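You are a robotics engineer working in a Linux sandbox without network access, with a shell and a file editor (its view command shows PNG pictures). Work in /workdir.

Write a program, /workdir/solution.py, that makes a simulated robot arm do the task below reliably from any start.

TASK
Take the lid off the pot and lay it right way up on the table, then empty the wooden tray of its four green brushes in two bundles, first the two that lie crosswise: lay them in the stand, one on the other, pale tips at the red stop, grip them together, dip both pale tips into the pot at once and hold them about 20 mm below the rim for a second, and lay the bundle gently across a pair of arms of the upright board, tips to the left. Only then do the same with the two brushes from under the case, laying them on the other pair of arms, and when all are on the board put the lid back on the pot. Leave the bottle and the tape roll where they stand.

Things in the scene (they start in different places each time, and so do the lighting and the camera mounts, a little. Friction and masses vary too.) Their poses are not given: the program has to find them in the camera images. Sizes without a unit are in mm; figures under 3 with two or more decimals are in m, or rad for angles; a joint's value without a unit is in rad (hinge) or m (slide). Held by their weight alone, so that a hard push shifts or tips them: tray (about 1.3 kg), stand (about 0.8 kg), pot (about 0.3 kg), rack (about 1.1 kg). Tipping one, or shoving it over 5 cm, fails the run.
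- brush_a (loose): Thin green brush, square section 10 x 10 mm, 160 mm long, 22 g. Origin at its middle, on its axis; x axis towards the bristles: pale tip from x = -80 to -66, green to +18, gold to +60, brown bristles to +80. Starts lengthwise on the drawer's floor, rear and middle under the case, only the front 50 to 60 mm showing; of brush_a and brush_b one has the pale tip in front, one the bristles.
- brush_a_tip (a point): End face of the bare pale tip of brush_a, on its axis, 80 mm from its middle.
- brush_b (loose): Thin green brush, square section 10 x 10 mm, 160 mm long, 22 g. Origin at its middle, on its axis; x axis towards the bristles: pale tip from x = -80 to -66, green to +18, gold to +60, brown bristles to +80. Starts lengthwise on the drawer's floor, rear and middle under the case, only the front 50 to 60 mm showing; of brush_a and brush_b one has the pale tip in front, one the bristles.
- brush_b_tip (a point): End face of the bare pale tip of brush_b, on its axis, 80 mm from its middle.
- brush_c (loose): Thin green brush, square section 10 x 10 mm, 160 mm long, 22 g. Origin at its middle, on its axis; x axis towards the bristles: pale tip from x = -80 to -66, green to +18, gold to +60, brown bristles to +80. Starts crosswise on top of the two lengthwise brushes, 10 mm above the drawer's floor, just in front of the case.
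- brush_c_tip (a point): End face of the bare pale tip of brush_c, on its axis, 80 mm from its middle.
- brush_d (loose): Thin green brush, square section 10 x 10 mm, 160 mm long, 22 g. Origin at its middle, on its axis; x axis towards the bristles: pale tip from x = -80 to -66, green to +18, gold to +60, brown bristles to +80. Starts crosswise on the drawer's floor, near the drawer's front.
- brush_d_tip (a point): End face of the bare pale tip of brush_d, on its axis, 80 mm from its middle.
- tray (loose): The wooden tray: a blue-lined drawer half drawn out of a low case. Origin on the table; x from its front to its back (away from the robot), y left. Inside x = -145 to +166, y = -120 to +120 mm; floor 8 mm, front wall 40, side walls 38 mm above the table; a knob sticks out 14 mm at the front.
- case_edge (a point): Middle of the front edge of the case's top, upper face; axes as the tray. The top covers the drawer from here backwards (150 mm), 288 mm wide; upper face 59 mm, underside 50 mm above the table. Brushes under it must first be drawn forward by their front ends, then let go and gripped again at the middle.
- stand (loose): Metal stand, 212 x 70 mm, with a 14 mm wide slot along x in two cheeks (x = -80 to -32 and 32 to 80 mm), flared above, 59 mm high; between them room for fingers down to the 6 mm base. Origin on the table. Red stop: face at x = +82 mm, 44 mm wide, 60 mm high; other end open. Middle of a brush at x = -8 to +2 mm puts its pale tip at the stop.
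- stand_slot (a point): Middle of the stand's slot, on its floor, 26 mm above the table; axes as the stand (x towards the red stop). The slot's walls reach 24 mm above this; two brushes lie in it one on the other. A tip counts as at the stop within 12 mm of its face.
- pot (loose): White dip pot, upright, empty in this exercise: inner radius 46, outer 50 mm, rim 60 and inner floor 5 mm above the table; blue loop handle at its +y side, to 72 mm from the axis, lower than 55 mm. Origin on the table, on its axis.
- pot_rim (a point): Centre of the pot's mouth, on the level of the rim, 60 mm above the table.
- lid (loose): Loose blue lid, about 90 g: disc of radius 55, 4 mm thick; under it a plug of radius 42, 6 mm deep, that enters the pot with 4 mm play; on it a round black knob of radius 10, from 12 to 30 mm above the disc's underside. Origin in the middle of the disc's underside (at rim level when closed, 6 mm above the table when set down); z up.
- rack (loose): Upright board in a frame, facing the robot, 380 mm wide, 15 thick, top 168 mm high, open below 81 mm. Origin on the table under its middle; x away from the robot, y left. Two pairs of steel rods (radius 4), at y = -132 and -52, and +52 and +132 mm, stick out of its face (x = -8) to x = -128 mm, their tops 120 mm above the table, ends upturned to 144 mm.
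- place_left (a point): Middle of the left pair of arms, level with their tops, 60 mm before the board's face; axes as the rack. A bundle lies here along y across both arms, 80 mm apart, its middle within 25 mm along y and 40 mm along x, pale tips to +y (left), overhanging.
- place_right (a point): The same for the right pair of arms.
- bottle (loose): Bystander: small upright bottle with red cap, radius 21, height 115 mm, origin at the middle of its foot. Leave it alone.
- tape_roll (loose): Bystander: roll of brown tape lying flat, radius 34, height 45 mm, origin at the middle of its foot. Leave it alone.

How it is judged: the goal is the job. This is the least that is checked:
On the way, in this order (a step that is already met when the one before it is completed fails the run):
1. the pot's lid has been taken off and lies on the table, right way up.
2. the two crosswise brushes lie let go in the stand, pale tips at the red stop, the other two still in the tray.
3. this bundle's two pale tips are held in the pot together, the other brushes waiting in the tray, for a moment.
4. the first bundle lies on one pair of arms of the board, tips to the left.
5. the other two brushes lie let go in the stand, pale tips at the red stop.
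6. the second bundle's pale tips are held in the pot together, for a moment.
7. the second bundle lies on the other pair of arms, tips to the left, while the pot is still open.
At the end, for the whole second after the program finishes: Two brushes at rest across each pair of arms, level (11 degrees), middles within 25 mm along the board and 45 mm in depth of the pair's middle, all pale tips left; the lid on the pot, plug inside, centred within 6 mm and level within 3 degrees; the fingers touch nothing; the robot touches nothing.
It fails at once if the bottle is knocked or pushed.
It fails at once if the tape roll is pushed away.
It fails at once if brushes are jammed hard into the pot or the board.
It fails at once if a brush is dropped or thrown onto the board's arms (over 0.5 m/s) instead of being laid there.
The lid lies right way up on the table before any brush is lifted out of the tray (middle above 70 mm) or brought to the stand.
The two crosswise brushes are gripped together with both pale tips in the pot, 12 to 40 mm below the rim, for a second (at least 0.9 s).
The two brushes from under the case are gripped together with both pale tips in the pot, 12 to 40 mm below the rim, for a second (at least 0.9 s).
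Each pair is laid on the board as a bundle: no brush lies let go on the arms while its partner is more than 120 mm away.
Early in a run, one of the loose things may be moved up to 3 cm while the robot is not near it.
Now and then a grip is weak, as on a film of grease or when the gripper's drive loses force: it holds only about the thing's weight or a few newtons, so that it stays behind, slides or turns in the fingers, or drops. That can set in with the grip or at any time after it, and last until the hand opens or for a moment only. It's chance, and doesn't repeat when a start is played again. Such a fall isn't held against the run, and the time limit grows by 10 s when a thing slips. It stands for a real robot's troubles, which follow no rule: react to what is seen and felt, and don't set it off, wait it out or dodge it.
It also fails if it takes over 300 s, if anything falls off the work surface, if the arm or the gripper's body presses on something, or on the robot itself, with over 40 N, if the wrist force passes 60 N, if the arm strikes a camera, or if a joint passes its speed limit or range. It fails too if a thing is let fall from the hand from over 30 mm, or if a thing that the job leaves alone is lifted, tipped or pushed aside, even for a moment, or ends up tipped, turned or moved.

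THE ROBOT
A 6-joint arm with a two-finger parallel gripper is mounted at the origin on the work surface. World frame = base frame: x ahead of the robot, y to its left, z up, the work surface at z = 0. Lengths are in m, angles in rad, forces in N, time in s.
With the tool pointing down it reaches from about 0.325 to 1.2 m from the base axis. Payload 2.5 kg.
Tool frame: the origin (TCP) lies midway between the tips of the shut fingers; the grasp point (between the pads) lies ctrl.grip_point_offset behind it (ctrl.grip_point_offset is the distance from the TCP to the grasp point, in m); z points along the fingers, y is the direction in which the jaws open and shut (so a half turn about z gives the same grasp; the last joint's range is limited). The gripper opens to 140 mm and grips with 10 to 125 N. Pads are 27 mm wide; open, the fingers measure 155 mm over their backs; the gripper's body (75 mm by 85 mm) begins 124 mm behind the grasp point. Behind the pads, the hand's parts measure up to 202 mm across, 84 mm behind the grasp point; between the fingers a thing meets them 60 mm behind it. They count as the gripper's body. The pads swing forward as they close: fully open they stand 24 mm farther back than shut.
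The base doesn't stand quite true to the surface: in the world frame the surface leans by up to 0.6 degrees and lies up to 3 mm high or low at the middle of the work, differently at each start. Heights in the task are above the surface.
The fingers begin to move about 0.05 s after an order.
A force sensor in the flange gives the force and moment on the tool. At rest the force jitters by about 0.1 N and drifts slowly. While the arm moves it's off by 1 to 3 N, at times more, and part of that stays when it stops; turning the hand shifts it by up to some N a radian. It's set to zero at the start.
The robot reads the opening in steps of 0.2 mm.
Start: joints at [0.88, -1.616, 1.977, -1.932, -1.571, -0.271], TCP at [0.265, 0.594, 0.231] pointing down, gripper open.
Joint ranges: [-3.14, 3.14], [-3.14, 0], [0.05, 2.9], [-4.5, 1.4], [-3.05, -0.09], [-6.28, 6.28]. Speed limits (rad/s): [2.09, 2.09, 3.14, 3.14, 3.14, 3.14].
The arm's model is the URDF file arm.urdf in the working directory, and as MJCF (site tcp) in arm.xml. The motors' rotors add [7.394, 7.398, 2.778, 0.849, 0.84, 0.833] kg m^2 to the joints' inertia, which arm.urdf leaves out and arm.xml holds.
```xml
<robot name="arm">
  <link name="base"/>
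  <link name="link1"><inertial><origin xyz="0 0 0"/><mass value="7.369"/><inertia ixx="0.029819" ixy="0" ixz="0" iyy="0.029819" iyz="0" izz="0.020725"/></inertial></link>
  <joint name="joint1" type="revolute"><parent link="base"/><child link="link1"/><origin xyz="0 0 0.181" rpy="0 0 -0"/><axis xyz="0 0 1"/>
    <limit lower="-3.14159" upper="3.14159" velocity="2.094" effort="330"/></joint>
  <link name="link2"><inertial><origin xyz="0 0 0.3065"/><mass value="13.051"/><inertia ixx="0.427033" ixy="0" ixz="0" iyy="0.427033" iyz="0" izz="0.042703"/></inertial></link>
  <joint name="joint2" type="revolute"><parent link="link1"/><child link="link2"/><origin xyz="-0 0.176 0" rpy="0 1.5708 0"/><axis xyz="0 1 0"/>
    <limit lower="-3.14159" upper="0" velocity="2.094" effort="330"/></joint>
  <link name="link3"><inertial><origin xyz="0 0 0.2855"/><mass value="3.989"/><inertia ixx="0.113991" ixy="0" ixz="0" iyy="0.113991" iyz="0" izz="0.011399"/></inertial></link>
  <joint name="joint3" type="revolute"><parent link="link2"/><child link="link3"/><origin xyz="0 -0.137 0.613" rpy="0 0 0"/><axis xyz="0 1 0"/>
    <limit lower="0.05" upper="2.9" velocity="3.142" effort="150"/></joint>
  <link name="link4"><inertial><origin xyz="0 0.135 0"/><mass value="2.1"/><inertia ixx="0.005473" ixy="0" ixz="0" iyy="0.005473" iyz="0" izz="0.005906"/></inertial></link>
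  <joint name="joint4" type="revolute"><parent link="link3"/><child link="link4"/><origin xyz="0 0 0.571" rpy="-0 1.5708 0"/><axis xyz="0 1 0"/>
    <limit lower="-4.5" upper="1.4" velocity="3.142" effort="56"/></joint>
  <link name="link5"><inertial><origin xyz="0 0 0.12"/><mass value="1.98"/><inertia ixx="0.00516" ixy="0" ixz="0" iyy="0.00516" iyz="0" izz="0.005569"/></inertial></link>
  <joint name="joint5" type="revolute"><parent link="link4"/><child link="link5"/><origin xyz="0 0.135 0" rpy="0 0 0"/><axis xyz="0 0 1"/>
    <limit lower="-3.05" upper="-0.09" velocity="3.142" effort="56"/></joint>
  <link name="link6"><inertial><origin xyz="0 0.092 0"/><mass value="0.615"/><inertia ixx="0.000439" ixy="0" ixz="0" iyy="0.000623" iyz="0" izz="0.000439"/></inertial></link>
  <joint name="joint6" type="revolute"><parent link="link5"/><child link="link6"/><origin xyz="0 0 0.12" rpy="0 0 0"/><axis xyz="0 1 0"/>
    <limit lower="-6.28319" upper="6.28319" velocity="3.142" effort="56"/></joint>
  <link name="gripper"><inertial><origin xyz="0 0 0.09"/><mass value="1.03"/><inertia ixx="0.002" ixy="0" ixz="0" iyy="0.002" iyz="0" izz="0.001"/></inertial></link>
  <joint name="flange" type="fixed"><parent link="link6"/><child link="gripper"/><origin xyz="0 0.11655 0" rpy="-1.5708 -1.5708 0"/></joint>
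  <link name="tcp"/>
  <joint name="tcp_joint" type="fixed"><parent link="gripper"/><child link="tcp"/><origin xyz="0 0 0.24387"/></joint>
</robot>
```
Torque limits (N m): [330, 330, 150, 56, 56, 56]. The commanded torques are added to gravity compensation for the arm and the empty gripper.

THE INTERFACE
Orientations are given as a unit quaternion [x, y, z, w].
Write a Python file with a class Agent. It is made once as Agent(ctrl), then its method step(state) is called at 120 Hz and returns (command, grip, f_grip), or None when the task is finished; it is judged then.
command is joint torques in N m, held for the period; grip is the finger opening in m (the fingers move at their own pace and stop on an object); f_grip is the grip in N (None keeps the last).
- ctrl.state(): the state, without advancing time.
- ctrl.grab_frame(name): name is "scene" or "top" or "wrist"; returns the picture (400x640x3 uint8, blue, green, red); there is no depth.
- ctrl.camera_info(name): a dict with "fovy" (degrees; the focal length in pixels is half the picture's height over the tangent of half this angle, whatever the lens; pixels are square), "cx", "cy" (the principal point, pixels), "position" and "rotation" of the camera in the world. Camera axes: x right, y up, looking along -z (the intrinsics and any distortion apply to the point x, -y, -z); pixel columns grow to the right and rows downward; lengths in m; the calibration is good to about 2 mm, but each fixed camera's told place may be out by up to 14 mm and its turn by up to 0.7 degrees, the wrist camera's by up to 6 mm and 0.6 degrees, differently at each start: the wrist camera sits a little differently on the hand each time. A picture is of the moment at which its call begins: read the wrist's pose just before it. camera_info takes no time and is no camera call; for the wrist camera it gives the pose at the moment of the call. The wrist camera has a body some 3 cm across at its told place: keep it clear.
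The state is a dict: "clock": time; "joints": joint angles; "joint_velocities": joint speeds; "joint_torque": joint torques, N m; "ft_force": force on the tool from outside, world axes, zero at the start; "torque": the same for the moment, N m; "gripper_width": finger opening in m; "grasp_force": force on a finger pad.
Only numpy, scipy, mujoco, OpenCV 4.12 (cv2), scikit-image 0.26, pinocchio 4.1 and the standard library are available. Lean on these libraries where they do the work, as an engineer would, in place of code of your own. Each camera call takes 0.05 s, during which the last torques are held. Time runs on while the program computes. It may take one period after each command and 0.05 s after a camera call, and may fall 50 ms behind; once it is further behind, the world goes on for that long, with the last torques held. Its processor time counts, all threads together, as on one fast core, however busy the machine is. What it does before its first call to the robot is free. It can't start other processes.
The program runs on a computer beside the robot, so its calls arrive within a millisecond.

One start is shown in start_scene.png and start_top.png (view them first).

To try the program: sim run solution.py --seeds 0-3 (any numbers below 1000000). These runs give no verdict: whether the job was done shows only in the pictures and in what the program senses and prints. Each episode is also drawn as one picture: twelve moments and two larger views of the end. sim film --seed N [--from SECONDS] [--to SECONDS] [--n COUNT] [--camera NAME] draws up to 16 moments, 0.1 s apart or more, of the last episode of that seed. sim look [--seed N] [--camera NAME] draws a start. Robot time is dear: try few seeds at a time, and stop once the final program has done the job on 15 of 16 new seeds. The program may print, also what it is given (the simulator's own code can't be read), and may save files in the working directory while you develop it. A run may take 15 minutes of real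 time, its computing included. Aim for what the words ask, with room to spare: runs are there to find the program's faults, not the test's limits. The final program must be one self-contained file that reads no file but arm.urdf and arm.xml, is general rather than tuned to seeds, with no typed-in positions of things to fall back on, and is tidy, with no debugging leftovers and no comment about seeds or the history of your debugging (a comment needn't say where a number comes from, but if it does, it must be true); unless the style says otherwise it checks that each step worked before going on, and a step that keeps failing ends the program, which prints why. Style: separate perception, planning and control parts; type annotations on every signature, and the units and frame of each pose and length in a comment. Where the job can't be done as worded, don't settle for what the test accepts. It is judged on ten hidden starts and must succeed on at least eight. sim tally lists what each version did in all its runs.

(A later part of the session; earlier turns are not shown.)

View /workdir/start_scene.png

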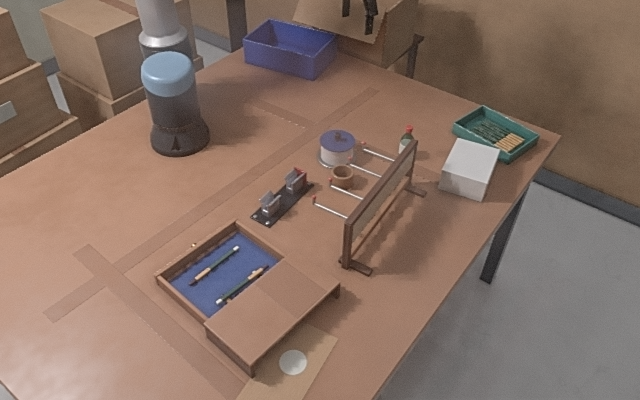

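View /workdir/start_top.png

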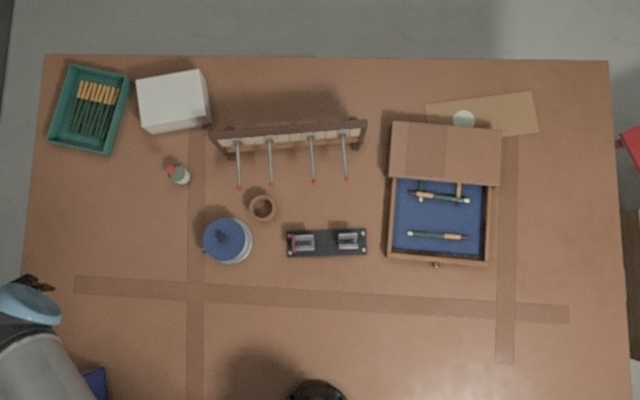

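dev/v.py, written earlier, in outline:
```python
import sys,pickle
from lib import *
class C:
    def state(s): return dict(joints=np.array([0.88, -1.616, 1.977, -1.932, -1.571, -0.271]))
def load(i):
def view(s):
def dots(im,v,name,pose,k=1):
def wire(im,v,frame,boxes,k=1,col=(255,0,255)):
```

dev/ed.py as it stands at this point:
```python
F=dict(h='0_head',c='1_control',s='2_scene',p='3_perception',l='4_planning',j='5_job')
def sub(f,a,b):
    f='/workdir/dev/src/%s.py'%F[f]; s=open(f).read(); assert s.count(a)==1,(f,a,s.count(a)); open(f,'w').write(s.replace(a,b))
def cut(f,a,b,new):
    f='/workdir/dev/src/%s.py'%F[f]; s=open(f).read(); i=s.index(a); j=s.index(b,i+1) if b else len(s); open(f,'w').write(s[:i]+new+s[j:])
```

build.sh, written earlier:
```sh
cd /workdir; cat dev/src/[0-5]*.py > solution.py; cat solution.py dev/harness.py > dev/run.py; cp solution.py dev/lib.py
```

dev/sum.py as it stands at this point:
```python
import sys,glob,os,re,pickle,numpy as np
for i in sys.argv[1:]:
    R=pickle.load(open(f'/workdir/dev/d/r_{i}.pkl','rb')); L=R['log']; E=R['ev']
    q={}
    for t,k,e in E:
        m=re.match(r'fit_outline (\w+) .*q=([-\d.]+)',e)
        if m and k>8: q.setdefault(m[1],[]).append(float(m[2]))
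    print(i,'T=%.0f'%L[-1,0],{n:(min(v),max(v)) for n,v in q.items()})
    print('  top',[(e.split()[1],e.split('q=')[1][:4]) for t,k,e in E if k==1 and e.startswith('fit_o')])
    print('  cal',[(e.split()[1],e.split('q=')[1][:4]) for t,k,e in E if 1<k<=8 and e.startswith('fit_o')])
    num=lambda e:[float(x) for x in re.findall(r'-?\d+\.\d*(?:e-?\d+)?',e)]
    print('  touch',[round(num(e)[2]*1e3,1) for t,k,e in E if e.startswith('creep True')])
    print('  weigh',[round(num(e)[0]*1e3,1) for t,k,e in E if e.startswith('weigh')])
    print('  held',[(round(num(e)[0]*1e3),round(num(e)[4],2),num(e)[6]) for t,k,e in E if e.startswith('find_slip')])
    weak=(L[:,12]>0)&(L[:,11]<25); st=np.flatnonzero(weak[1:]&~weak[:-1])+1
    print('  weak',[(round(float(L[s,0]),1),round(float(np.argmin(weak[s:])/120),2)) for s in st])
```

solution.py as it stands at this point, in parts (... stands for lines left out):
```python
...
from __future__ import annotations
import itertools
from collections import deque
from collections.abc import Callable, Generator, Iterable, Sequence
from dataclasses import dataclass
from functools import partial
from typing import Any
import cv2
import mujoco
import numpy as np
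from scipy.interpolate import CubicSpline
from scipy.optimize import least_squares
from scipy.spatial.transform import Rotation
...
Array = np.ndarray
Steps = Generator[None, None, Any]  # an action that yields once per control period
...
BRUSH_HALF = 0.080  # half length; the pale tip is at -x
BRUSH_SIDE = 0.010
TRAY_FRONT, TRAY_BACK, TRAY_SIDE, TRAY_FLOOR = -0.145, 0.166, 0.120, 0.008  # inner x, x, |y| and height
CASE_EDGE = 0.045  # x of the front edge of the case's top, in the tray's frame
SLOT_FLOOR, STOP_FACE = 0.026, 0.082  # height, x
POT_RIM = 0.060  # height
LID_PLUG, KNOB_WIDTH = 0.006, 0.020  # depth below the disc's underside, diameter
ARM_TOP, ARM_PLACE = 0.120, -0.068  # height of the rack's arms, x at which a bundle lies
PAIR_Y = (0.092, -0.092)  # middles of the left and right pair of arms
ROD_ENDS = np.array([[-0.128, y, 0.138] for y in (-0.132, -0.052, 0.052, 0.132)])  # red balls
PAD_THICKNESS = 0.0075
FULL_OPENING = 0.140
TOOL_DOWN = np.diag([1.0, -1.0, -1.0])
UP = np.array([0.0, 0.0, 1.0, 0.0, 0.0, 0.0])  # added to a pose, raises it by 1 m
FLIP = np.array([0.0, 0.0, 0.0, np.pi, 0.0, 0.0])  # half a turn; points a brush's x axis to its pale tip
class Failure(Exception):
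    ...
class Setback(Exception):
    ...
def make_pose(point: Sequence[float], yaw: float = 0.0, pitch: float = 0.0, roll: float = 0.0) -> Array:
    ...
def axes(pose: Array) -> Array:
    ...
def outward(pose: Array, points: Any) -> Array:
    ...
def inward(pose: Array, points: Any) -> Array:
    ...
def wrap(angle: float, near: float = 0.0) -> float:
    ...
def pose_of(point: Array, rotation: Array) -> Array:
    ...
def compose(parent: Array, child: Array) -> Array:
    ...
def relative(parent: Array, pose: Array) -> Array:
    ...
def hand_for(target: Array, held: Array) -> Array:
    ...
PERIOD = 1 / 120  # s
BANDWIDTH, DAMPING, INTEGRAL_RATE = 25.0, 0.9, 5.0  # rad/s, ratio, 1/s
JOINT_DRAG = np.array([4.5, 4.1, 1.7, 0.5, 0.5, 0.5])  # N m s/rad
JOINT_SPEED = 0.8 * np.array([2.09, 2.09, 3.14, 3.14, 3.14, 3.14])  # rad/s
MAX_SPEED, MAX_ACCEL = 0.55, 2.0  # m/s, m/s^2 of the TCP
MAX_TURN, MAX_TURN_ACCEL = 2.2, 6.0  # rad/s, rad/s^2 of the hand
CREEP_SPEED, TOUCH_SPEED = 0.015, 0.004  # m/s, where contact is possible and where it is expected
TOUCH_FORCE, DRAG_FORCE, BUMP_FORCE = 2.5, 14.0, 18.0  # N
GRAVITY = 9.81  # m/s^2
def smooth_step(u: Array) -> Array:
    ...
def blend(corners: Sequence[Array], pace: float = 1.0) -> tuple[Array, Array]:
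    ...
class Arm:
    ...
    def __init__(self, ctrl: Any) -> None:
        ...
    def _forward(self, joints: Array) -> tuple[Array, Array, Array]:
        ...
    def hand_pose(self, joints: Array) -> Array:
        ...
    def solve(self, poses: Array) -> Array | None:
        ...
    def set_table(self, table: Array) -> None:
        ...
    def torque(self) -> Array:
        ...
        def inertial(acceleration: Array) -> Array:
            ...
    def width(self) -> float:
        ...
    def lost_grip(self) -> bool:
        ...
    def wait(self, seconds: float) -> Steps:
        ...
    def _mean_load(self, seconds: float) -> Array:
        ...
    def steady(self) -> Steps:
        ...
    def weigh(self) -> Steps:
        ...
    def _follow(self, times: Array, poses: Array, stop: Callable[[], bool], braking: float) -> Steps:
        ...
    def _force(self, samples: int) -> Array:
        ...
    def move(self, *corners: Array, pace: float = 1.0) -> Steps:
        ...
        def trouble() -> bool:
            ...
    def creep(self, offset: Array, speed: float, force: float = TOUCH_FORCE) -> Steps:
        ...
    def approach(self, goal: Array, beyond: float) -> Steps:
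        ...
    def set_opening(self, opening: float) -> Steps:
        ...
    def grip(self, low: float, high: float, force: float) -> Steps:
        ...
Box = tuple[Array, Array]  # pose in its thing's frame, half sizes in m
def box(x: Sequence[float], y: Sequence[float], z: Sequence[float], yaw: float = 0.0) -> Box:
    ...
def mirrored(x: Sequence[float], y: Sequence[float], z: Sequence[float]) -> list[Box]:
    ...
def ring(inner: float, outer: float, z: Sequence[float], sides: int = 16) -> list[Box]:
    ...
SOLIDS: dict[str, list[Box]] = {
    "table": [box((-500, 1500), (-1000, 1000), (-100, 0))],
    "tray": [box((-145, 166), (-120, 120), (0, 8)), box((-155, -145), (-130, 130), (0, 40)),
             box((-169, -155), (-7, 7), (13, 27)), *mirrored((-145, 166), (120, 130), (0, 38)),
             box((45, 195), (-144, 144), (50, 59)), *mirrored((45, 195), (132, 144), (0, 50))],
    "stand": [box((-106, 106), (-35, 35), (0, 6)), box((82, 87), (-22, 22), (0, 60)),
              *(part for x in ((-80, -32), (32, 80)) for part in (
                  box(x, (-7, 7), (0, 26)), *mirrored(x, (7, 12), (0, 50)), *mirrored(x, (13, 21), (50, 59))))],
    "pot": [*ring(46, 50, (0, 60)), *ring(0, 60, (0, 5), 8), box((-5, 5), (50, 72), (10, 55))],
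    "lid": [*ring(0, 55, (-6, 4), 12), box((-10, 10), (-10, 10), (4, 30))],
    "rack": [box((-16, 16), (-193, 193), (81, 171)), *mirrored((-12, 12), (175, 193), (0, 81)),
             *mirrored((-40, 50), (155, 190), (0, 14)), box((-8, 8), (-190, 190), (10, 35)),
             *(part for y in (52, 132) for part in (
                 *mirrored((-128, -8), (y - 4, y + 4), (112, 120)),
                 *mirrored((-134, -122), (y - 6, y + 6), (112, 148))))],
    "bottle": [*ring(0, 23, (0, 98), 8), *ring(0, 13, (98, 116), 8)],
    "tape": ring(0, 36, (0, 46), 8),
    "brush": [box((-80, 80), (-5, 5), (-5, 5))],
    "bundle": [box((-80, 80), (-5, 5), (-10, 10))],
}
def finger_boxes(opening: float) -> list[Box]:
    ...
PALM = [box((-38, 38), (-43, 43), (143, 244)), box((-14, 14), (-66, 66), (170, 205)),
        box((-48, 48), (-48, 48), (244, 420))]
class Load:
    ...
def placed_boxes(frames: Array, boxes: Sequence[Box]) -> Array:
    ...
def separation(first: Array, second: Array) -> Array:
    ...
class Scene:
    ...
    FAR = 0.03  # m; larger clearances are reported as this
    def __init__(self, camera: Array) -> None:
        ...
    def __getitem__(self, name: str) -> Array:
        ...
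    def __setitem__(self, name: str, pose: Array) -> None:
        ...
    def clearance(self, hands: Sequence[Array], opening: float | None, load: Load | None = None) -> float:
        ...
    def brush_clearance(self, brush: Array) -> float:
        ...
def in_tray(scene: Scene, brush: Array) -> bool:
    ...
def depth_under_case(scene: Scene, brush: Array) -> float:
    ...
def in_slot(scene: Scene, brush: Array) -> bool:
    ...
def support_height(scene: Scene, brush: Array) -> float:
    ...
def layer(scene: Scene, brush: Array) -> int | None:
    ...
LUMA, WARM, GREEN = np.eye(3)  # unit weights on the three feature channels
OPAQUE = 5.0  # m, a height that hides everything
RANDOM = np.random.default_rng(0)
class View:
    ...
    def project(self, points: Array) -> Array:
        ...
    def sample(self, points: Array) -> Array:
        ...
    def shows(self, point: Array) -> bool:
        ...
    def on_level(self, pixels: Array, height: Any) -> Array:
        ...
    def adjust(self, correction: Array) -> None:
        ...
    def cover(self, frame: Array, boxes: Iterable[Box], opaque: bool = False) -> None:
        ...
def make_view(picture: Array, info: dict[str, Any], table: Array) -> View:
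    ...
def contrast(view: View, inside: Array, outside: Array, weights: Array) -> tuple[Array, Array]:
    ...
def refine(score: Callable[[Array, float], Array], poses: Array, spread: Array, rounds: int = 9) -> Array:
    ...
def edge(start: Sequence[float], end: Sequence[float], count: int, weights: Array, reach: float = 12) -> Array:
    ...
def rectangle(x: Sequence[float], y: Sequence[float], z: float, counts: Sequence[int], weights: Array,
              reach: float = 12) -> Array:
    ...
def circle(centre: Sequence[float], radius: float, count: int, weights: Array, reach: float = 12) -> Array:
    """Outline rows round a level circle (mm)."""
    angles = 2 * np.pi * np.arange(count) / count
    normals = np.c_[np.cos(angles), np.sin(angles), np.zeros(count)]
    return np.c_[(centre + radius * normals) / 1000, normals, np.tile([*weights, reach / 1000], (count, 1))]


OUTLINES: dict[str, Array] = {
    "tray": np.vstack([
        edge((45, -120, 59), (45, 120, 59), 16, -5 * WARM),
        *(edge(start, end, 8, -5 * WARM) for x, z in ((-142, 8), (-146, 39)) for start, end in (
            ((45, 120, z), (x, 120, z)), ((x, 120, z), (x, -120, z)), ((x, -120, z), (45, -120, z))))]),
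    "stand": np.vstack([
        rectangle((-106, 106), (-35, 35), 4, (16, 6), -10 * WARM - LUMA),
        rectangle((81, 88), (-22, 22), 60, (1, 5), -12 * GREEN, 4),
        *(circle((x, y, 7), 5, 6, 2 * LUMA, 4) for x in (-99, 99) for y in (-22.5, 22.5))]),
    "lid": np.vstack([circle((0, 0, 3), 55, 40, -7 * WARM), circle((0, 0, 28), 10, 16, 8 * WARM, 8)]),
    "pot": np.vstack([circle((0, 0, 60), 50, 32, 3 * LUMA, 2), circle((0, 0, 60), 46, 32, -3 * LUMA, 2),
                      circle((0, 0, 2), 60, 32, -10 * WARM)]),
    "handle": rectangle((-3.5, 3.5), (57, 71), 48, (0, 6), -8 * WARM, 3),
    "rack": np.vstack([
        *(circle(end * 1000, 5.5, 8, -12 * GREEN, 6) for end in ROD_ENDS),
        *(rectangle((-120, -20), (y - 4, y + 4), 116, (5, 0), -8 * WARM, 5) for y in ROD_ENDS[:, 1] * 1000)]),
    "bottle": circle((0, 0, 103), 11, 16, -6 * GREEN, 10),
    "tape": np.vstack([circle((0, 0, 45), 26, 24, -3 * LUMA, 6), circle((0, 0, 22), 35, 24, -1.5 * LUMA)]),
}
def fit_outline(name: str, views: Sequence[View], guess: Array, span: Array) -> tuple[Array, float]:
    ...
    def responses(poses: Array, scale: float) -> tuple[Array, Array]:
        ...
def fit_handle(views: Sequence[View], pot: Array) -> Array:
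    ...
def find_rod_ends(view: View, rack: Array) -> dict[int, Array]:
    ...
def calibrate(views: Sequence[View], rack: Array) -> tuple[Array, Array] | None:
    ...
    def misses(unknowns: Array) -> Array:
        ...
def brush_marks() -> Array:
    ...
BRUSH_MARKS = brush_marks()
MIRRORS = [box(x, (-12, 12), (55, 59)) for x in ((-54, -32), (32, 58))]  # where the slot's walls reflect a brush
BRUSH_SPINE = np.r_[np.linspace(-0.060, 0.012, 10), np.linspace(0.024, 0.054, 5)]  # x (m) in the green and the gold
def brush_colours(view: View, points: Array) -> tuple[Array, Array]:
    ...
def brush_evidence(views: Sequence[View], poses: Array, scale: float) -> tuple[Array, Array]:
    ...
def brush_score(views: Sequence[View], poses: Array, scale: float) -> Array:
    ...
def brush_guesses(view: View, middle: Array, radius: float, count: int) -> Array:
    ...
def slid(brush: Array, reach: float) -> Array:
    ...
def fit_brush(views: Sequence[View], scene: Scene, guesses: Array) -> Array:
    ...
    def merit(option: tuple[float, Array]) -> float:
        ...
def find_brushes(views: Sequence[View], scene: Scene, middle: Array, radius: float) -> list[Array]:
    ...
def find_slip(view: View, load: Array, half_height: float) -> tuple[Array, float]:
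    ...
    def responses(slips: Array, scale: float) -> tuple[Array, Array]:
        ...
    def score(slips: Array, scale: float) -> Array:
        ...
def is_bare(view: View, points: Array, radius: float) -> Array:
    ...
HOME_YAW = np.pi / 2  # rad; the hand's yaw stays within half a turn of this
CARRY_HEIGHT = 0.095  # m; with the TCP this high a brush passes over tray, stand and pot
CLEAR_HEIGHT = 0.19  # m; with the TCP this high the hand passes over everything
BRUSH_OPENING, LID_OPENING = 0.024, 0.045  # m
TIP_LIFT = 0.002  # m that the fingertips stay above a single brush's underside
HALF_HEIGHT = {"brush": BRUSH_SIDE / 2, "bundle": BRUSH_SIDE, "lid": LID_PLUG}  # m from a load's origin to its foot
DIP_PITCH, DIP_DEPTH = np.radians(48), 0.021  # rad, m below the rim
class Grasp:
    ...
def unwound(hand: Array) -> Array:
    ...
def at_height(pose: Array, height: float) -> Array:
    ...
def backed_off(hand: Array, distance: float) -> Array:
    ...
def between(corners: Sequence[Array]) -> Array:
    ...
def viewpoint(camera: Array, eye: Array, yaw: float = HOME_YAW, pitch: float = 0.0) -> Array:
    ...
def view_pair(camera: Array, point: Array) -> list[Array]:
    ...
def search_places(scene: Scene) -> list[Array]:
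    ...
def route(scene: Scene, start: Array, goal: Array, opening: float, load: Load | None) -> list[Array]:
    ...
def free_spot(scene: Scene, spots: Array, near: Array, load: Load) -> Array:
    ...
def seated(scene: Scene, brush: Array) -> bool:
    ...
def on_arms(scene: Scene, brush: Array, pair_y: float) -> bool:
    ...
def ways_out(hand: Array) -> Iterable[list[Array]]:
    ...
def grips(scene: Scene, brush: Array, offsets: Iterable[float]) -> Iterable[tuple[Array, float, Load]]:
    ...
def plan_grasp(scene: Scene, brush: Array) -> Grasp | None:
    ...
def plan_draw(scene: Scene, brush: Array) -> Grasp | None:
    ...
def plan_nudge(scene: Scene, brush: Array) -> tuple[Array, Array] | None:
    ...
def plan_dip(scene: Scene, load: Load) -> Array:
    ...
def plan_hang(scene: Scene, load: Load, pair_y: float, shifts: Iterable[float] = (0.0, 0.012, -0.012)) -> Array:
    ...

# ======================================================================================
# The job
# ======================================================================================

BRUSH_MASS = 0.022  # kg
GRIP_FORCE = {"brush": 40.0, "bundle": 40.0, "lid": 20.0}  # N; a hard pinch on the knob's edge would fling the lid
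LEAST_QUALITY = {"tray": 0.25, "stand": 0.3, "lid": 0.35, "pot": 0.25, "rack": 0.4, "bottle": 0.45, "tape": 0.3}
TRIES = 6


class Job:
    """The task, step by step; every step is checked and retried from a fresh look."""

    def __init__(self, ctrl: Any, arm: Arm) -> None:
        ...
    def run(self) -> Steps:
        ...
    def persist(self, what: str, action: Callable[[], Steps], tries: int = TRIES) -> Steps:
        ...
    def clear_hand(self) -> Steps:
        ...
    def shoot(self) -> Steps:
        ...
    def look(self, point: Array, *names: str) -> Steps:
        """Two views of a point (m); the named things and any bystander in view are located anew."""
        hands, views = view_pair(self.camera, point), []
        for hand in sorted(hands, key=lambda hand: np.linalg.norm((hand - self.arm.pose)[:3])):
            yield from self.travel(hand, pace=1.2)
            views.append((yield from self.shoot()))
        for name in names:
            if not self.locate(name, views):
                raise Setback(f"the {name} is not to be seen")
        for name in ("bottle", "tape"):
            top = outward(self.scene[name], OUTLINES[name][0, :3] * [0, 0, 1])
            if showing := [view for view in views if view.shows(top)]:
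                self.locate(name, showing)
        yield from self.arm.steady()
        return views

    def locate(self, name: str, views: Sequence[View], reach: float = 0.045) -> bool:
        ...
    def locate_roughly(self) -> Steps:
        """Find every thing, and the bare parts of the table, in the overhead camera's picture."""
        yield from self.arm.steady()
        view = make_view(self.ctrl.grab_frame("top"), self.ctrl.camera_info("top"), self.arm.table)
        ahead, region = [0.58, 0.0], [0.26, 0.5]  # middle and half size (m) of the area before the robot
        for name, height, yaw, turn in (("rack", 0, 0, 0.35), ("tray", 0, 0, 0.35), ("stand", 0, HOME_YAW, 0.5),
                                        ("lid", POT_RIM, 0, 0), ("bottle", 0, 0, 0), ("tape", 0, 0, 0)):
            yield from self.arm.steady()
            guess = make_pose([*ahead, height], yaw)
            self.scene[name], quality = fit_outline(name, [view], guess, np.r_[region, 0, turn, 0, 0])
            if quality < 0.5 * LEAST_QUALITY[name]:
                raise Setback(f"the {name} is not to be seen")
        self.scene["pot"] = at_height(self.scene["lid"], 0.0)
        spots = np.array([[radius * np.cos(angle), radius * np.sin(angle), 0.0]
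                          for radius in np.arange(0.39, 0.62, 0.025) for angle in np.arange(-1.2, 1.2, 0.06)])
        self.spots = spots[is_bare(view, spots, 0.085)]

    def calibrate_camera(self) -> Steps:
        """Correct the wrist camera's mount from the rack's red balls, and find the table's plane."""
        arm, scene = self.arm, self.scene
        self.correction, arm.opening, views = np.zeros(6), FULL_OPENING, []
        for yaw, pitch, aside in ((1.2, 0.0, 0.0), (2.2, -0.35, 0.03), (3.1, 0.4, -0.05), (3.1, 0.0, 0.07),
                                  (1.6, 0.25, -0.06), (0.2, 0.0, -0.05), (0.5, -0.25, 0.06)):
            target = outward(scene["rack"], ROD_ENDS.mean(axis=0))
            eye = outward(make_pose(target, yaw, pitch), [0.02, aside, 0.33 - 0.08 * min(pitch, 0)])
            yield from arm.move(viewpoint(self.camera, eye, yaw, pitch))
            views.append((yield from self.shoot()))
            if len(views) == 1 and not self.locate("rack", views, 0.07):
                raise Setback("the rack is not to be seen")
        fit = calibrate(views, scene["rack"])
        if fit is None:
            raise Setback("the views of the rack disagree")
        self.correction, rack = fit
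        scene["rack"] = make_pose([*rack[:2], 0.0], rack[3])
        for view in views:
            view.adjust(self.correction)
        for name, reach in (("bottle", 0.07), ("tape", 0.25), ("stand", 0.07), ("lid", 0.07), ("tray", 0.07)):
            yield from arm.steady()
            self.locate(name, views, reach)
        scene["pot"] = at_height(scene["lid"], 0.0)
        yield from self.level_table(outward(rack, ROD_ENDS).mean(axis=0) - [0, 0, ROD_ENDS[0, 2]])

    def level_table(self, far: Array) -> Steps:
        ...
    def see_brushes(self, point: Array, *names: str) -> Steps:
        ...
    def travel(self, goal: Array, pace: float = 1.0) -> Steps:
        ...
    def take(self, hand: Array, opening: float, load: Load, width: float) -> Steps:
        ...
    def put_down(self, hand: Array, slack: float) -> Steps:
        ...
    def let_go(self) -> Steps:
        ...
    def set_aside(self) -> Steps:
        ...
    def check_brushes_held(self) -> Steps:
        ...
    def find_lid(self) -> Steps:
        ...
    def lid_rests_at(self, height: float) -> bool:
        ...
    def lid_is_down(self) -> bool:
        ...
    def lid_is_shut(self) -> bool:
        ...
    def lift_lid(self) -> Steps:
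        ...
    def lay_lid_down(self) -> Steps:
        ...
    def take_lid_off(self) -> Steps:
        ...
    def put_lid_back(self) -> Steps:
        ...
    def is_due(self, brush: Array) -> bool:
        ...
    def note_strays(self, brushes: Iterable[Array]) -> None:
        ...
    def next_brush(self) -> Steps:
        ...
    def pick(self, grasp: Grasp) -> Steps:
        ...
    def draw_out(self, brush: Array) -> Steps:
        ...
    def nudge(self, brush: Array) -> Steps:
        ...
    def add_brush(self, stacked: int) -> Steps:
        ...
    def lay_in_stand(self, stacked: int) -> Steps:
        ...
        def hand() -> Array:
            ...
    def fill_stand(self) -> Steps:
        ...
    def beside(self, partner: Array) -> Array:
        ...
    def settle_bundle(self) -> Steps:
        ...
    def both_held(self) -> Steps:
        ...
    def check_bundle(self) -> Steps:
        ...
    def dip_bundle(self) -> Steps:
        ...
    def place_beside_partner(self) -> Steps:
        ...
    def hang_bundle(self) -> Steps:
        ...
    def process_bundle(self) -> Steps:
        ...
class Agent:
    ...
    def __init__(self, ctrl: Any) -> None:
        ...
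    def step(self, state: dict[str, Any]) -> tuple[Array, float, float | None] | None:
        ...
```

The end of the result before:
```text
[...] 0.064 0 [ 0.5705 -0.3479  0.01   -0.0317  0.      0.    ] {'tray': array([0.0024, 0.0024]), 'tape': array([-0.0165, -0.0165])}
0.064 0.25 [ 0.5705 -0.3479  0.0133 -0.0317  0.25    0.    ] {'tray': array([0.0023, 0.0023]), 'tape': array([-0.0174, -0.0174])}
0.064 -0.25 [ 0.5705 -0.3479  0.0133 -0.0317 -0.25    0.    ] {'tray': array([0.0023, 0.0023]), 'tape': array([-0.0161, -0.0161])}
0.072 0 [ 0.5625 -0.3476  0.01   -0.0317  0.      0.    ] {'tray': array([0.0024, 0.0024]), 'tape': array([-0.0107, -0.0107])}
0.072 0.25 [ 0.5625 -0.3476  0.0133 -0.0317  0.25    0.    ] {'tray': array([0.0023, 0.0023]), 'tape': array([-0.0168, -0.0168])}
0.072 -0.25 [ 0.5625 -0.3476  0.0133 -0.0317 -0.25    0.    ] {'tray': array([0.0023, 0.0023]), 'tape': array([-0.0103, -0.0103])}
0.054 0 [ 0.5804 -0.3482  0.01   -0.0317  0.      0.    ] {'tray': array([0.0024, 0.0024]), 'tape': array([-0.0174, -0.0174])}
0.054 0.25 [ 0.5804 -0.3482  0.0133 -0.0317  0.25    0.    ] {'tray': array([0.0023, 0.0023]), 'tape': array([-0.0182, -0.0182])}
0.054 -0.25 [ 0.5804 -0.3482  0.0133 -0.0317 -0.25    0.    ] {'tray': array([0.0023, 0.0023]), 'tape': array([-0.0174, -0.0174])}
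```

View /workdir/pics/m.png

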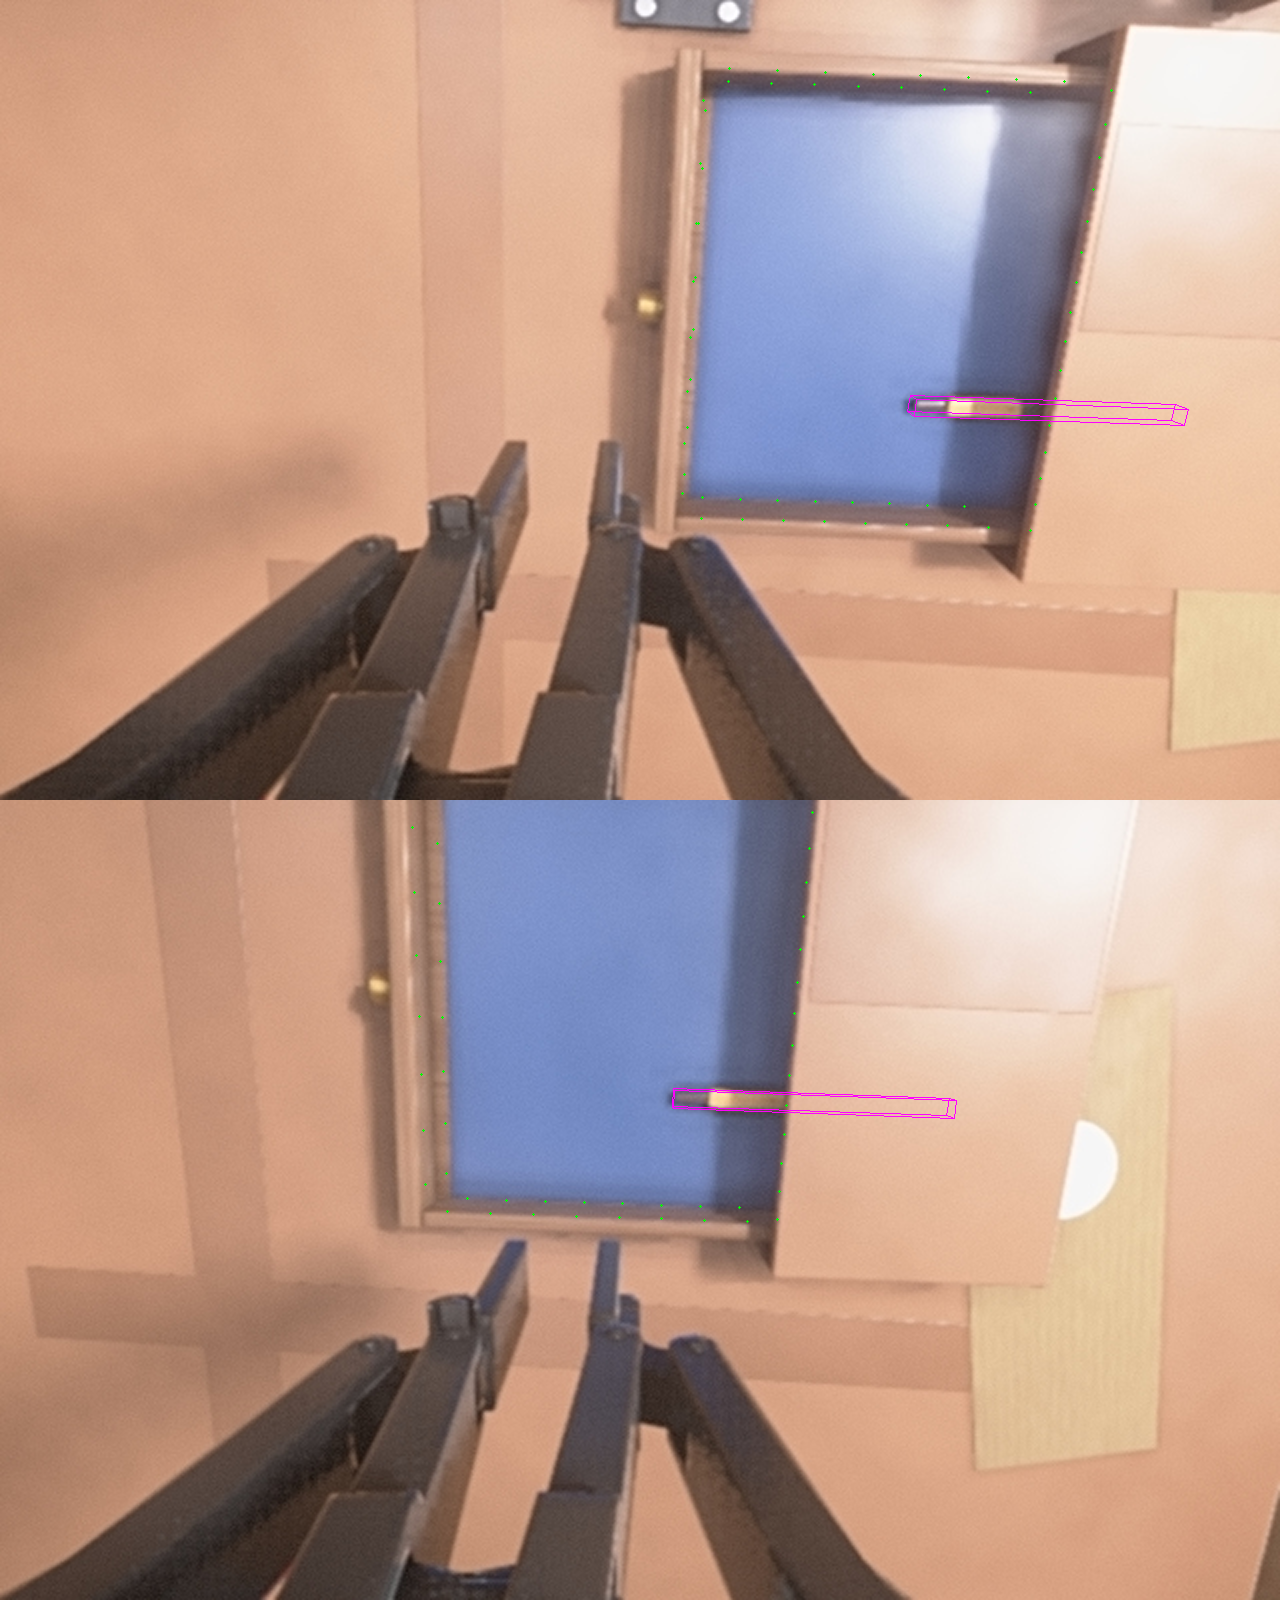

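```bash
cd /workdir && cat > dev/t10.py <<'E'
import sys,glob; sys.path.insert(0,'/workdir/dev')
from v import *
import lib
ids=[f[-9:-4] for f in sorted(glob.glob('dev/d/r_?????.pkl'))]
crops=[]
for i in ids:
    R=load(i); s=R['shots'][0]; v=view(s); P=R['shots'][1]['poses']; line=i
    for n in ('tray','rack','stand','lid'):
        if '-n' not in sys.argv: v.cover(P[n],SOLIDS[n]+(SOLIDS['pot'] if 0 else []),True)
    if '-n' not in sys.argv: v.cover(P['pot'],SOLIDS['pot'],True)
    for n in ('bottle','tape'):
        import copy
        w=copy.deepcopy(v); res=[]
        for rep in range(2):
            p,q=fit_outline(n,[w],make_pose([.58,0,0]),np.r_[.26,.5,0,0,0,0]); res.append((p,q)); w.cover(p,SOLIDS[n],True)
        line+=f' | {n} '+' '.join(f'({p[0]:.2f},{p[1]:.2f}) {q:.2f}' for p,q in res)
        if n=='bottle': v.cover(res[0][0],SOLIDS[n],True)
        else:
            c=v.project(res[0][0][:3]+[0,0,.03]).round().astype(int); im=cv2.resize(s['im'],None,fx=5,fy=5,interpolation=cv2.INTER_CUBIC); dots(im,v,'tape',res[0][0],5)
            crops.append(cv2.convertScaleAbs(im[c[1]*5-150:c[1]*5+150,c[0]*5-150:c[0]*5+150],alpha=1.7))
    print(line)
sheet(crops,5)
E
python3 dev/t10.py -n; echo; python3 dev/t10.py; grep tape dev/d/r_05239.txt | cut -c1-120
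```

View /workdir/pics/m.png

```text
05239 | bottle (0.55,0.16) 0.69 (0.59,0.11) 0.37 | tape (0.58,-0.43) 0.46 (0.61,0.34) 0.49
07683 | bottle (0.56,0.15) 0.65 (0.45,0.11) 0.37 | tape (0.63,0.38) 0.59 (0.71,-0.06) 0.47
08469 | bottle (0.63,0.36) 0.68 (0.59,0.03) 0.38 | tape (0.46,0.24) 0.46 (0.55,0.14) 0.42
19692 | bottle (0.65,0.38) 0.49 (0.63,0.17) 0.32 | tape (0.56,0.15) 0.39 (0.46,0.04) 0.35
27925 | bottle (0.61,0.35) 0.72 (0.59,0.17) 0.32 | tape (0.55,0.13) 0.44 (0.41,-0.02) 0.28
35703 | bottle (0.63,0.36) 0.66 (0.60,-0.01) 0.30 | tape (0.48,0.04) 0.41 (0.55,0.17) 0.40
37036 | bottle (0.54,0.15) 0.64 (0.43,0.31) 0.44 | tape (0.62,0.36) 0.65 (0.84,0.29) 0.44
43220 | bottle (0.61,0.37) 0.74 (0.44,0.07) 0.48 | tape (0.67,-0.11) 0.45 (0.54,0.14) 0.47
49834 | bottle (0.60,0.38) 0.75 (0.42,0.34) 0.42 | tape (0.46,0.19) 0.36 (0.44,0.30) 0.34
57412 | bottle (0.54,0.14) 0.66 (0.60,-0.03) 0.29 | tape (0.62,0.37) 0.43 (0.84,0.30) 0.34
58984 | bottle (0.53,0.17) 0.70 (0.48,0.11) 0.48 | tape (0.62,0.36) 0.51 (0.71,-0.10) 0.44
60367 | bottle (0.54,0.13) 0.70 (0.44,0.08) 0.44 | tape (0.61,0.35) 0.60 (0.57,-0.37) 0.47
61772 | bottle (0.54,0.16) 0.73 (0.46,0.10) 0.44 | tape (0.61,0.37) 0.51 (0.71,0.25) 0.37
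74731 | bottle (0.53,0.14) 0.70 (0.41,0.08) 0.47 | tape (0.59,0.34) 0.49 (0.43,0.08) 0.39

05239 | bottle (0.55,0.16) 0.69 (0.82,0.48) 0.19 | tape (0.61,0.34) 0.49 (0.73,0.44) 0.43
07683 | bottle (0.56,0.15) 0.65 (0.83,0.50) 0.25 | tape (0.63,0.38) 0.59 (0.76,0.42) 0.38
08469 | bottle (0.63,0.36) 0.68 (0.82,0.49) 0.26 | tape (0.55,0.14) 0.42 (0.84,0.29) 0.34
19692 | bottle (0.65,0.38) 0.49 (0.84,0.51) 0.18 | tape (0.56,0.15) 0.39 (0.85,0.31) 0.34
27925 | bottle (0.61,0.35) 0.72 (0.80,0.49) 0.19 | tape (0.55,0.13) 0.44 (0.84,0.30) 0.24
35703 | bottle (0.63,0.36) 0.66 (0.83,0.49) 0.25 | tape (0.55,0.17) 0.40 (0.86,0.30) 0.33
37036 | bottle (0.54,0.15) 0.64 (0.83,0.49) 0.21 | tape (0.62,0.36) 0.65 (0.84,0.29) 0.44
43220 | bottle (0.62,0.37) 0.74 (0.83,0.48) 0.30 | tape (0.54,0.14) 0.47 (0.57,0.18) 0.50
49834 | bottle (0.60,0.38) 0.75 (0.81,0.51) 0.23 | tape (0.52,0.16) 0.43 (0.82,0.31) 0.29
57412 | bottle (0.54,0.14) 0.66 (0.83,0.50) 0.19 | tape (0.62,0.37) 0.43 (0.86,0.30) 0.33
58984 | bottle (0.53,0.17) 0.70 (0.80,0.50) 0.26 | tape (0.62,0.36) 0.52 (0.74,0.43) 0.25
60367 | bottle (0.54,0.13) 0.70 (0.83,0.49) 0.21 | tape (0.61,0.35) 0.60 (0.73,0.44) 0.36
61772 | bottle (0.54,0.16) 0.73 (0.82,0.49) 0.25 | tape (0.61,0.37) 0.51 (0.84,0.30) 0.28
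74731 | bottle (0.53,0.14) 0.70 (0.79,0.49) 0.23 | tape (0.59,0.34) 0.49 (0.81,0.29) 0.30
2.25 [1] fit_outline tape [ 0.5854 -0.4269  0.      0.      0.      0.    ] q=0.46 cpu 0.07
11.71 [8] fit_outline tape [ 0.6029 -0.2118  0.      0.      0.      0.    ] q=0.16 cpu 0.20
36.78 [16] fit_outline tape [ 0.5924 -0.3862  0.      0.      0.      0.    ] q=0.31 cpu 0.02
51.89 [21] fit_outline tape [ 0.5933 -0.3861  0.      0.      0.      0.    ] q=0.29 cpu 0.03
83.82 [38] fit_outline tape [ 0.5928 -0.3864  0.      0.      0.      0.    ] q=0.28 cpu 0.02
90.98 [40] fit_outline tape [ 0.5949 -0.3864  0.      0.      0.      0.    ] q=0.29 cpu 0.02
103.34 [45] fit_outline tape [ 0.593  -0.3864  0.      0.      0.      0.    ] q=0.29 cpu 0.02
108.21 [49] fit_outline tape [ 0.5931 -0.3861  0.      0.      0.      0.    ] q=0.29 cpu 0.02
```

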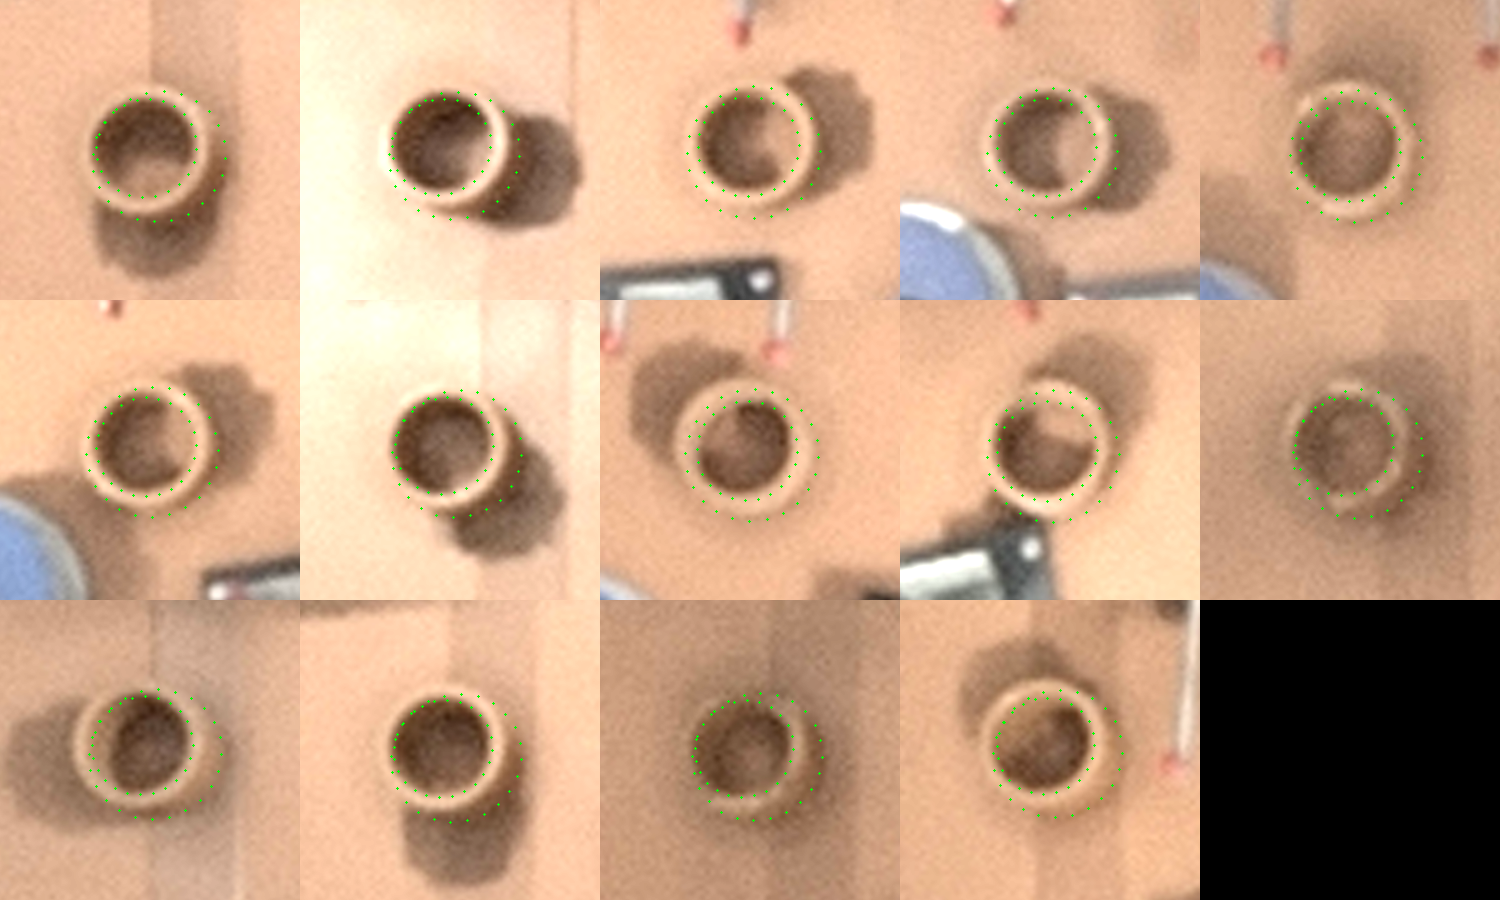

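```bash
cd /workdir && cat > dev/t11.py <<'E'
import sys,glob,copy; sys.path.insert(0,'/workdir/dev')
from v import *
import lib
from multiprocessing import Pool
ids=[f[-9:-4] for f in sorted(glob.glob('dev/d/r_?????.pkl'))]
VAR={'A':lib.OUTLINES['tape'].copy(),
 'B':np.vstack([circle((0,0,45),26,32,-5*LUMA,4),circle((0,0,45),34,16,5*LUMA,4)]),
 'C':np.vstack([circle((0,0,45),26,32,-6*LUMA,4)]),
 'D':np.vstack([circle((0,0,45),26,32,-6*LUMA,5),circle((0,0,45),34,16,6*LUMA,3),circle((0,0,45),32,16,25*WARM,12)]),
 'E':np.vstack([circle((0,0,45),26,32,-8*LUMA,4),circle((0,0,45),34,24,8*LUMA,4)]),
}
def job(i):
    R=load(i); s=R['shots'][0]; v=view(s); P=R['shots'][1]['poses']; line=i
    for n in ('tray','rack','stand','lid','pot','bottle'): v.cover(P[n],SOLIDS[n],True)
    truth=None; out={}
    for name,o in VAR.items():
        lib.OUTLINES['tape']=o; w=copy.deepcopy(v); res=[]
        for rep in range(2):
            p,q=fit_outline('tape',[w],make_pose([.58,0,0]),np.r_[.26,.5,0,0,0,0]); res.append((p,q)); w.cover(p,ring(0,60,(0,46),8),True)
        if truth is None: truth=res[0][0]
        ws=[]
        for s in R['shots'][8:70]:
            if s['name']!='wrist' or not s['corr'].any(): continue
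            u=view(s)
            if u.shows(truth[:3]+[0,0,.045]) and abs(u.hand[4])<.1 and u.hand[2]>.18:
                p,q=fit_outline('tape',[u],truth,np.array([.045,.045,0,0,0,0])); ws.append((p[0],p[1],q))
        ws=np.array(ws); m=np.median(ws,0); err=np.hypot(*(ws[:,:2]-m[:2]).T)
        line+=f' | {name} {"ok" if np.linalg.norm(res[0][0]-truth)<.015 else "XX"} {res[0][1]:.2f} {res[1][1]:.2f} w {m[2]:.2f} e{np.percentile(err,80)*1e3:3.0f}/{err.max()*1e3:3.0f}({ws[err.argmax(),2]:.2f})'
    return line
print('\n'.join(Pool(4).map(job,ids)))
E
OMP_NUM_THREADS=1 python3 dev/t11.py
```

```text
05239 | A ok 0.49 0.42 w 0.51 e  2/  3(0.50) | B ok 0.83 0.40 w 0.86 e  1/  1(0.74) | C ok 0.97 0.69 w 0.97 e  4/ 59(0.71) | D ok 0.59 0.35 w 0.58 e  1/ 58(0.38) | E ok 0.85 0.42 w 0.91 e  1/  2(0.69)
07683 | A ok 0.59 0.38 w 0.48 e  2/ 57(0.31) | B ok 0.78 0.37 w 0.84 e  1/  1(0.83) | C ok 0.99 0.59 w 0.97 e  1/ 56(0.74) | D ok 0.64 0.33 w 0.55 e  3/ 56(0.35) | E ok 0.73 0.46 w 0.87 e  2/  2(0.84)
08469 | A ok 0.42 0.34 w 0.41 e 28/ 56(0.36) | B ok 0.79 0.48 w 0.83 e  1/  2(0.87) | C ok 0.95 0.85 w 0.94 e  1/  2(0.95) | D ok 0.58 0.42 w 0.60 e  1/  2(0.65) | E ok 0.82 0.44 w 0.89 e  1/  2(0.93)
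19692 | A ok 0.39 0.35 w 0.43 e  2/  4(0.37) | B ok 0.78 0.25 w 0.81 e  1/  2(0.79) | C ok 0.93 0.50 w 0.95 e  1/  2(0.94) | D ok 0.57 0.26 w 0.54 e  2/  4(0.55) | E ok 0.82 0.20 w 0.86 e  2/  3(0.80)
27925 | A ok 0.44 0.24 w 0.46 e  2/  3(0.45) | B ok 0.82 0.20 w 0.86 e  1/  1(0.90) | C ok 0.97 0.42 w 0.98 e  2/  2(0.99) | D ok 0.63 0.25 w 0.57 e  2/  2(0.59) | E ok 0.86 0.21 w 0.91 e  1/  2(0.95)
35703 | A ok 0.40 0.33 w 0.40 e  3/ 57(0.22) | B ok 0.85 0.46 w 0.81 e  1/  1(0.82) | C ok 0.96 0.77 w 0.94 e  2/ 58(0.51) | D ok 0.59 0.38 w 0.55 e  2/ 57(0.21) | E ok 0.87 0.43 w 0.87 e  1/  2(0.85)
37036 | A ok 0.65 0.44 w 0.48 e 57/ 59(0.34) | B ok 0.76 0.38 w 0.80 e  2/ 50(0.38) | C ok 1.00 0.75 w 0.95 e 56/ 60(0.74) | D ok 0.62 0.39 w 0.58 e  3/ 61(0.41) | E ok 0.68 0.35 w 0.79 e  1/ 56(0.31)
43220 | A ok 0.48 0.28 w 0.45 e  3/  4(0.45) | B ok 0.84 0.31 w 0.81 e  2/  2(0.81) | C ok 0.99 0.50 w 0.99 e  1/ 89(0.70) | D ok 0.58 0.33 w 0.59 e  3/  4(0.52) | E ok 0.90 0.34 w 0.85 e  3/  3(0.92)
49834 | A ok 0.43 0.30 w 0.38 e 67/ 70(0.33) | B ok 0.78 0.30 w 0.81 e  1/  2(0.82) | C ok 0.91 0.52 w 0.94 e  3/ 59(0.63) | D ok 0.55 0.30 w 0.56 e  2/  3(0.60) | E ok 0.82 0.31 w 0.88 e  2/  2(0.80)
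57412 | A ok 0.43 0.33 w 0.37 e  1/  2(0.37) | B ok 0.76 0.30 w 0.87 e  0/  1(0.87) | C ok 0.95 0.56 w 0.94 e  0/  1(0.94) | D ok 0.59 0.30 w 0.59 e  1/  1(0.59) | E ok 0.80 0.69 w 0.93 e  0/  0(0.93)
58984 | A ok 0.52 0.25 w 0.43 e  3/  3(0.43) | B ok 0.86 0.32 w 0.89 e  1/  2(0.93) | C ok 0.98 0.48 w 0.99 e  1/  4(0.92) | D ok 0.64 0.40 w 0.60 e  2/  3(0.59) | E ok 0.87 0.35 w 0.93 e  1/  2(0.99)
60367 | A ok 0.60 0.36 w 0.59 e  1/  1(0.50) | B ok 0.85 0.37 w 0.78 e  2/  3(0.78) | C ok 1.00 0.63 w 1.00 e  1/  3(1.00) | D ok 0.63 0.33 w 0.57 e  4/  4(0.57) | E ok 0.85 0.36 w 0.70 e  3/  3(0.69)
61772 | A ok 0.51 0.28 w 0.41 e  0/  0(0.41) | B ok 0.73 0.26 w 0.88 e  0/  0(0.91) | C ok 0.97 0.50 w 0.98 e  0/  0(0.97) | D ok 0.58 0.29 w 0.58 e  2/  3(0.58) | E ok 0.71 0.46 w 0.94 e  0/  1(0.96)
74731 | A ok 0.49 0.30 w 0.43 e  3/  3(0.43) | B ok 0.88 0.27 w 0.88 e  1/  1(0.92) | C ok 0.98 0.53 w 0.98 e  0/  1(1.00) | D ok 0.62 0.31 w 0.60 e  1/  2(0.61) | E ok 0.93 0.35 w 0.93 e  1/  1(0.93)
```

```bash
cd /workdir && python3 - <<'E'
import sys; sys.path.insert(0,'dev')
from ed import *
sub('p','np.vstack([circle((0, 0, 45), 26, 24, -3 * LUMA, 6), circle((0, 0, 22), 35, 24, -1.5 * LUMA)])','np.vstack([circle((0, 0, 45), 26, 32, -5 * LUMA, 4), circle((0, 0, 45), 34, 16, 5 * LUMA, 4)])')
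sub('j','{"tray": 0.25, "stand": 0.3, "lid": 0.35, "pot": 0.25, "rack": 0.4, "bottle": 0.45, "tape": 0.3}','{"tray": 0.18, "stand": 0.3, "lid": 0.35, "pot": 0.25, "rack": 0.4, "bottle": 0.45, "tape": 0.55}')
sub('j','''                raise Setback(f"the {name} is not to be seen")
        self.scene["pot"] =''','''                raise Setback(f"the {name} is not to be seen")
            view.cover(self.scene[name], SOLIDS[name], opaque=True)
        self.scene["pot"] =''')
sub('j','''        for name, reach in (("bottle", 0.07), ("tape", 0.25), ("stand", 0.07), ("lid", 0.07), ("tray", 0.07)):
            yield from arm.steady()
            self.locate(name, views, reach)
''','''        for name in ("bottle", "tape", "stand", "lid", "tray"):
            yield from arm.steady()
            self.locate(name, views, 0.07)
''')
E
sh dev/build.sh; cat > dev/t12.py <<'E'
import sys,glob,re; sys.path.insert(0,'/workdir/dev')
from v import *
from multiprocessing import Pool
ids=[f[-9:-4] for f in sorted(glob.glob('dev/d/r_?????.pkl'))]
def job(i):
    R=load(i); s=R['shots'][0]
    class K:
        def state(_): return dict(joints=s['q'],ft_force=np.zeros(3),clock=0,gripper_width=.14)
        def camera_info(_,n): return s['ci'] if n=='top' else dict(position=np.array([.3,.6,.45]))
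        def grab_frame(_,n): return s['im']
    k=K(); j=Job(k,Arm(k))
    for _ in j.locate_roughly(): pass
    S=[x for x in R['shots'] if x['corr'].any()]; last=S[min(8,len(S)-1)]['poses']
    line=i+' top-vs-later mm '+' '.join(f"{n}:{np.linalg.norm((j.scene[n]-last[n])[:2])*1e3:.0f}" for n in ('rack','tray','stand','pot','bottle','tape'))+f' spots {len(j.spots)}'
    kc=[e[1] for e in R['ev'] if e[2].startswith('calibrate')][-1]; V=[]
    for x in R['shots'][kc-7:kc]: x['corr']=S[0]['corr']; V.append(view(x))
    line+=' | cal tape q %.2f'%fit_outline('tape',V,j.scene['tape'],np.array([.07,.07,0,0,0,0]))[1]
    b=np.array([[float(x) for x in re.findall(r'-?\d+\.\d*',e[2])] for e in R['ev'] if e[2].startswith('fit_outline bottle') and e[1]>kc]); b=b[b[:,6]>.45]
    return line+' | bottle drift %.0f'%(np.hypot(*(b[:,:2]-np.median(b[:,:2],0)).T).max()*1e3)
print('\n'.join(Pool(4).map(job,ids)))
E
OMP_NUM_THREADS=1 python3 dev/t12.py
```

```text
multiprocessing.pool.RemoteTraceback: 
"""
Traceback (most recent call last):
  File "/workdir/dev/t12.py", line 18, in job
    b=np.array([[float(x) for x in re.findall(r'-?\d+\.\d*',e[2])] for e in R['ev'] if e[2].startswith('fit_outline bottle') and e[1]>kc]); b=b[b[:,6]>.45]
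                                                                                                                                                ~^^^^^
IndexError: too many indices for array: array is 1-dimensional, but 2 were indexed
"""

The above exception was the direct cause of the following exception:

Traceback (most recent call last):
  File "/workdir/dev/t12.py", line 20, in <module>
    print('\n'.join(Pool(4).map(job,ids)))
                    ~~~~~~~~~~~^^^^^^^^^
IndexError: too many indices for array: array is 1-dimensional, but 2 were indexed
```

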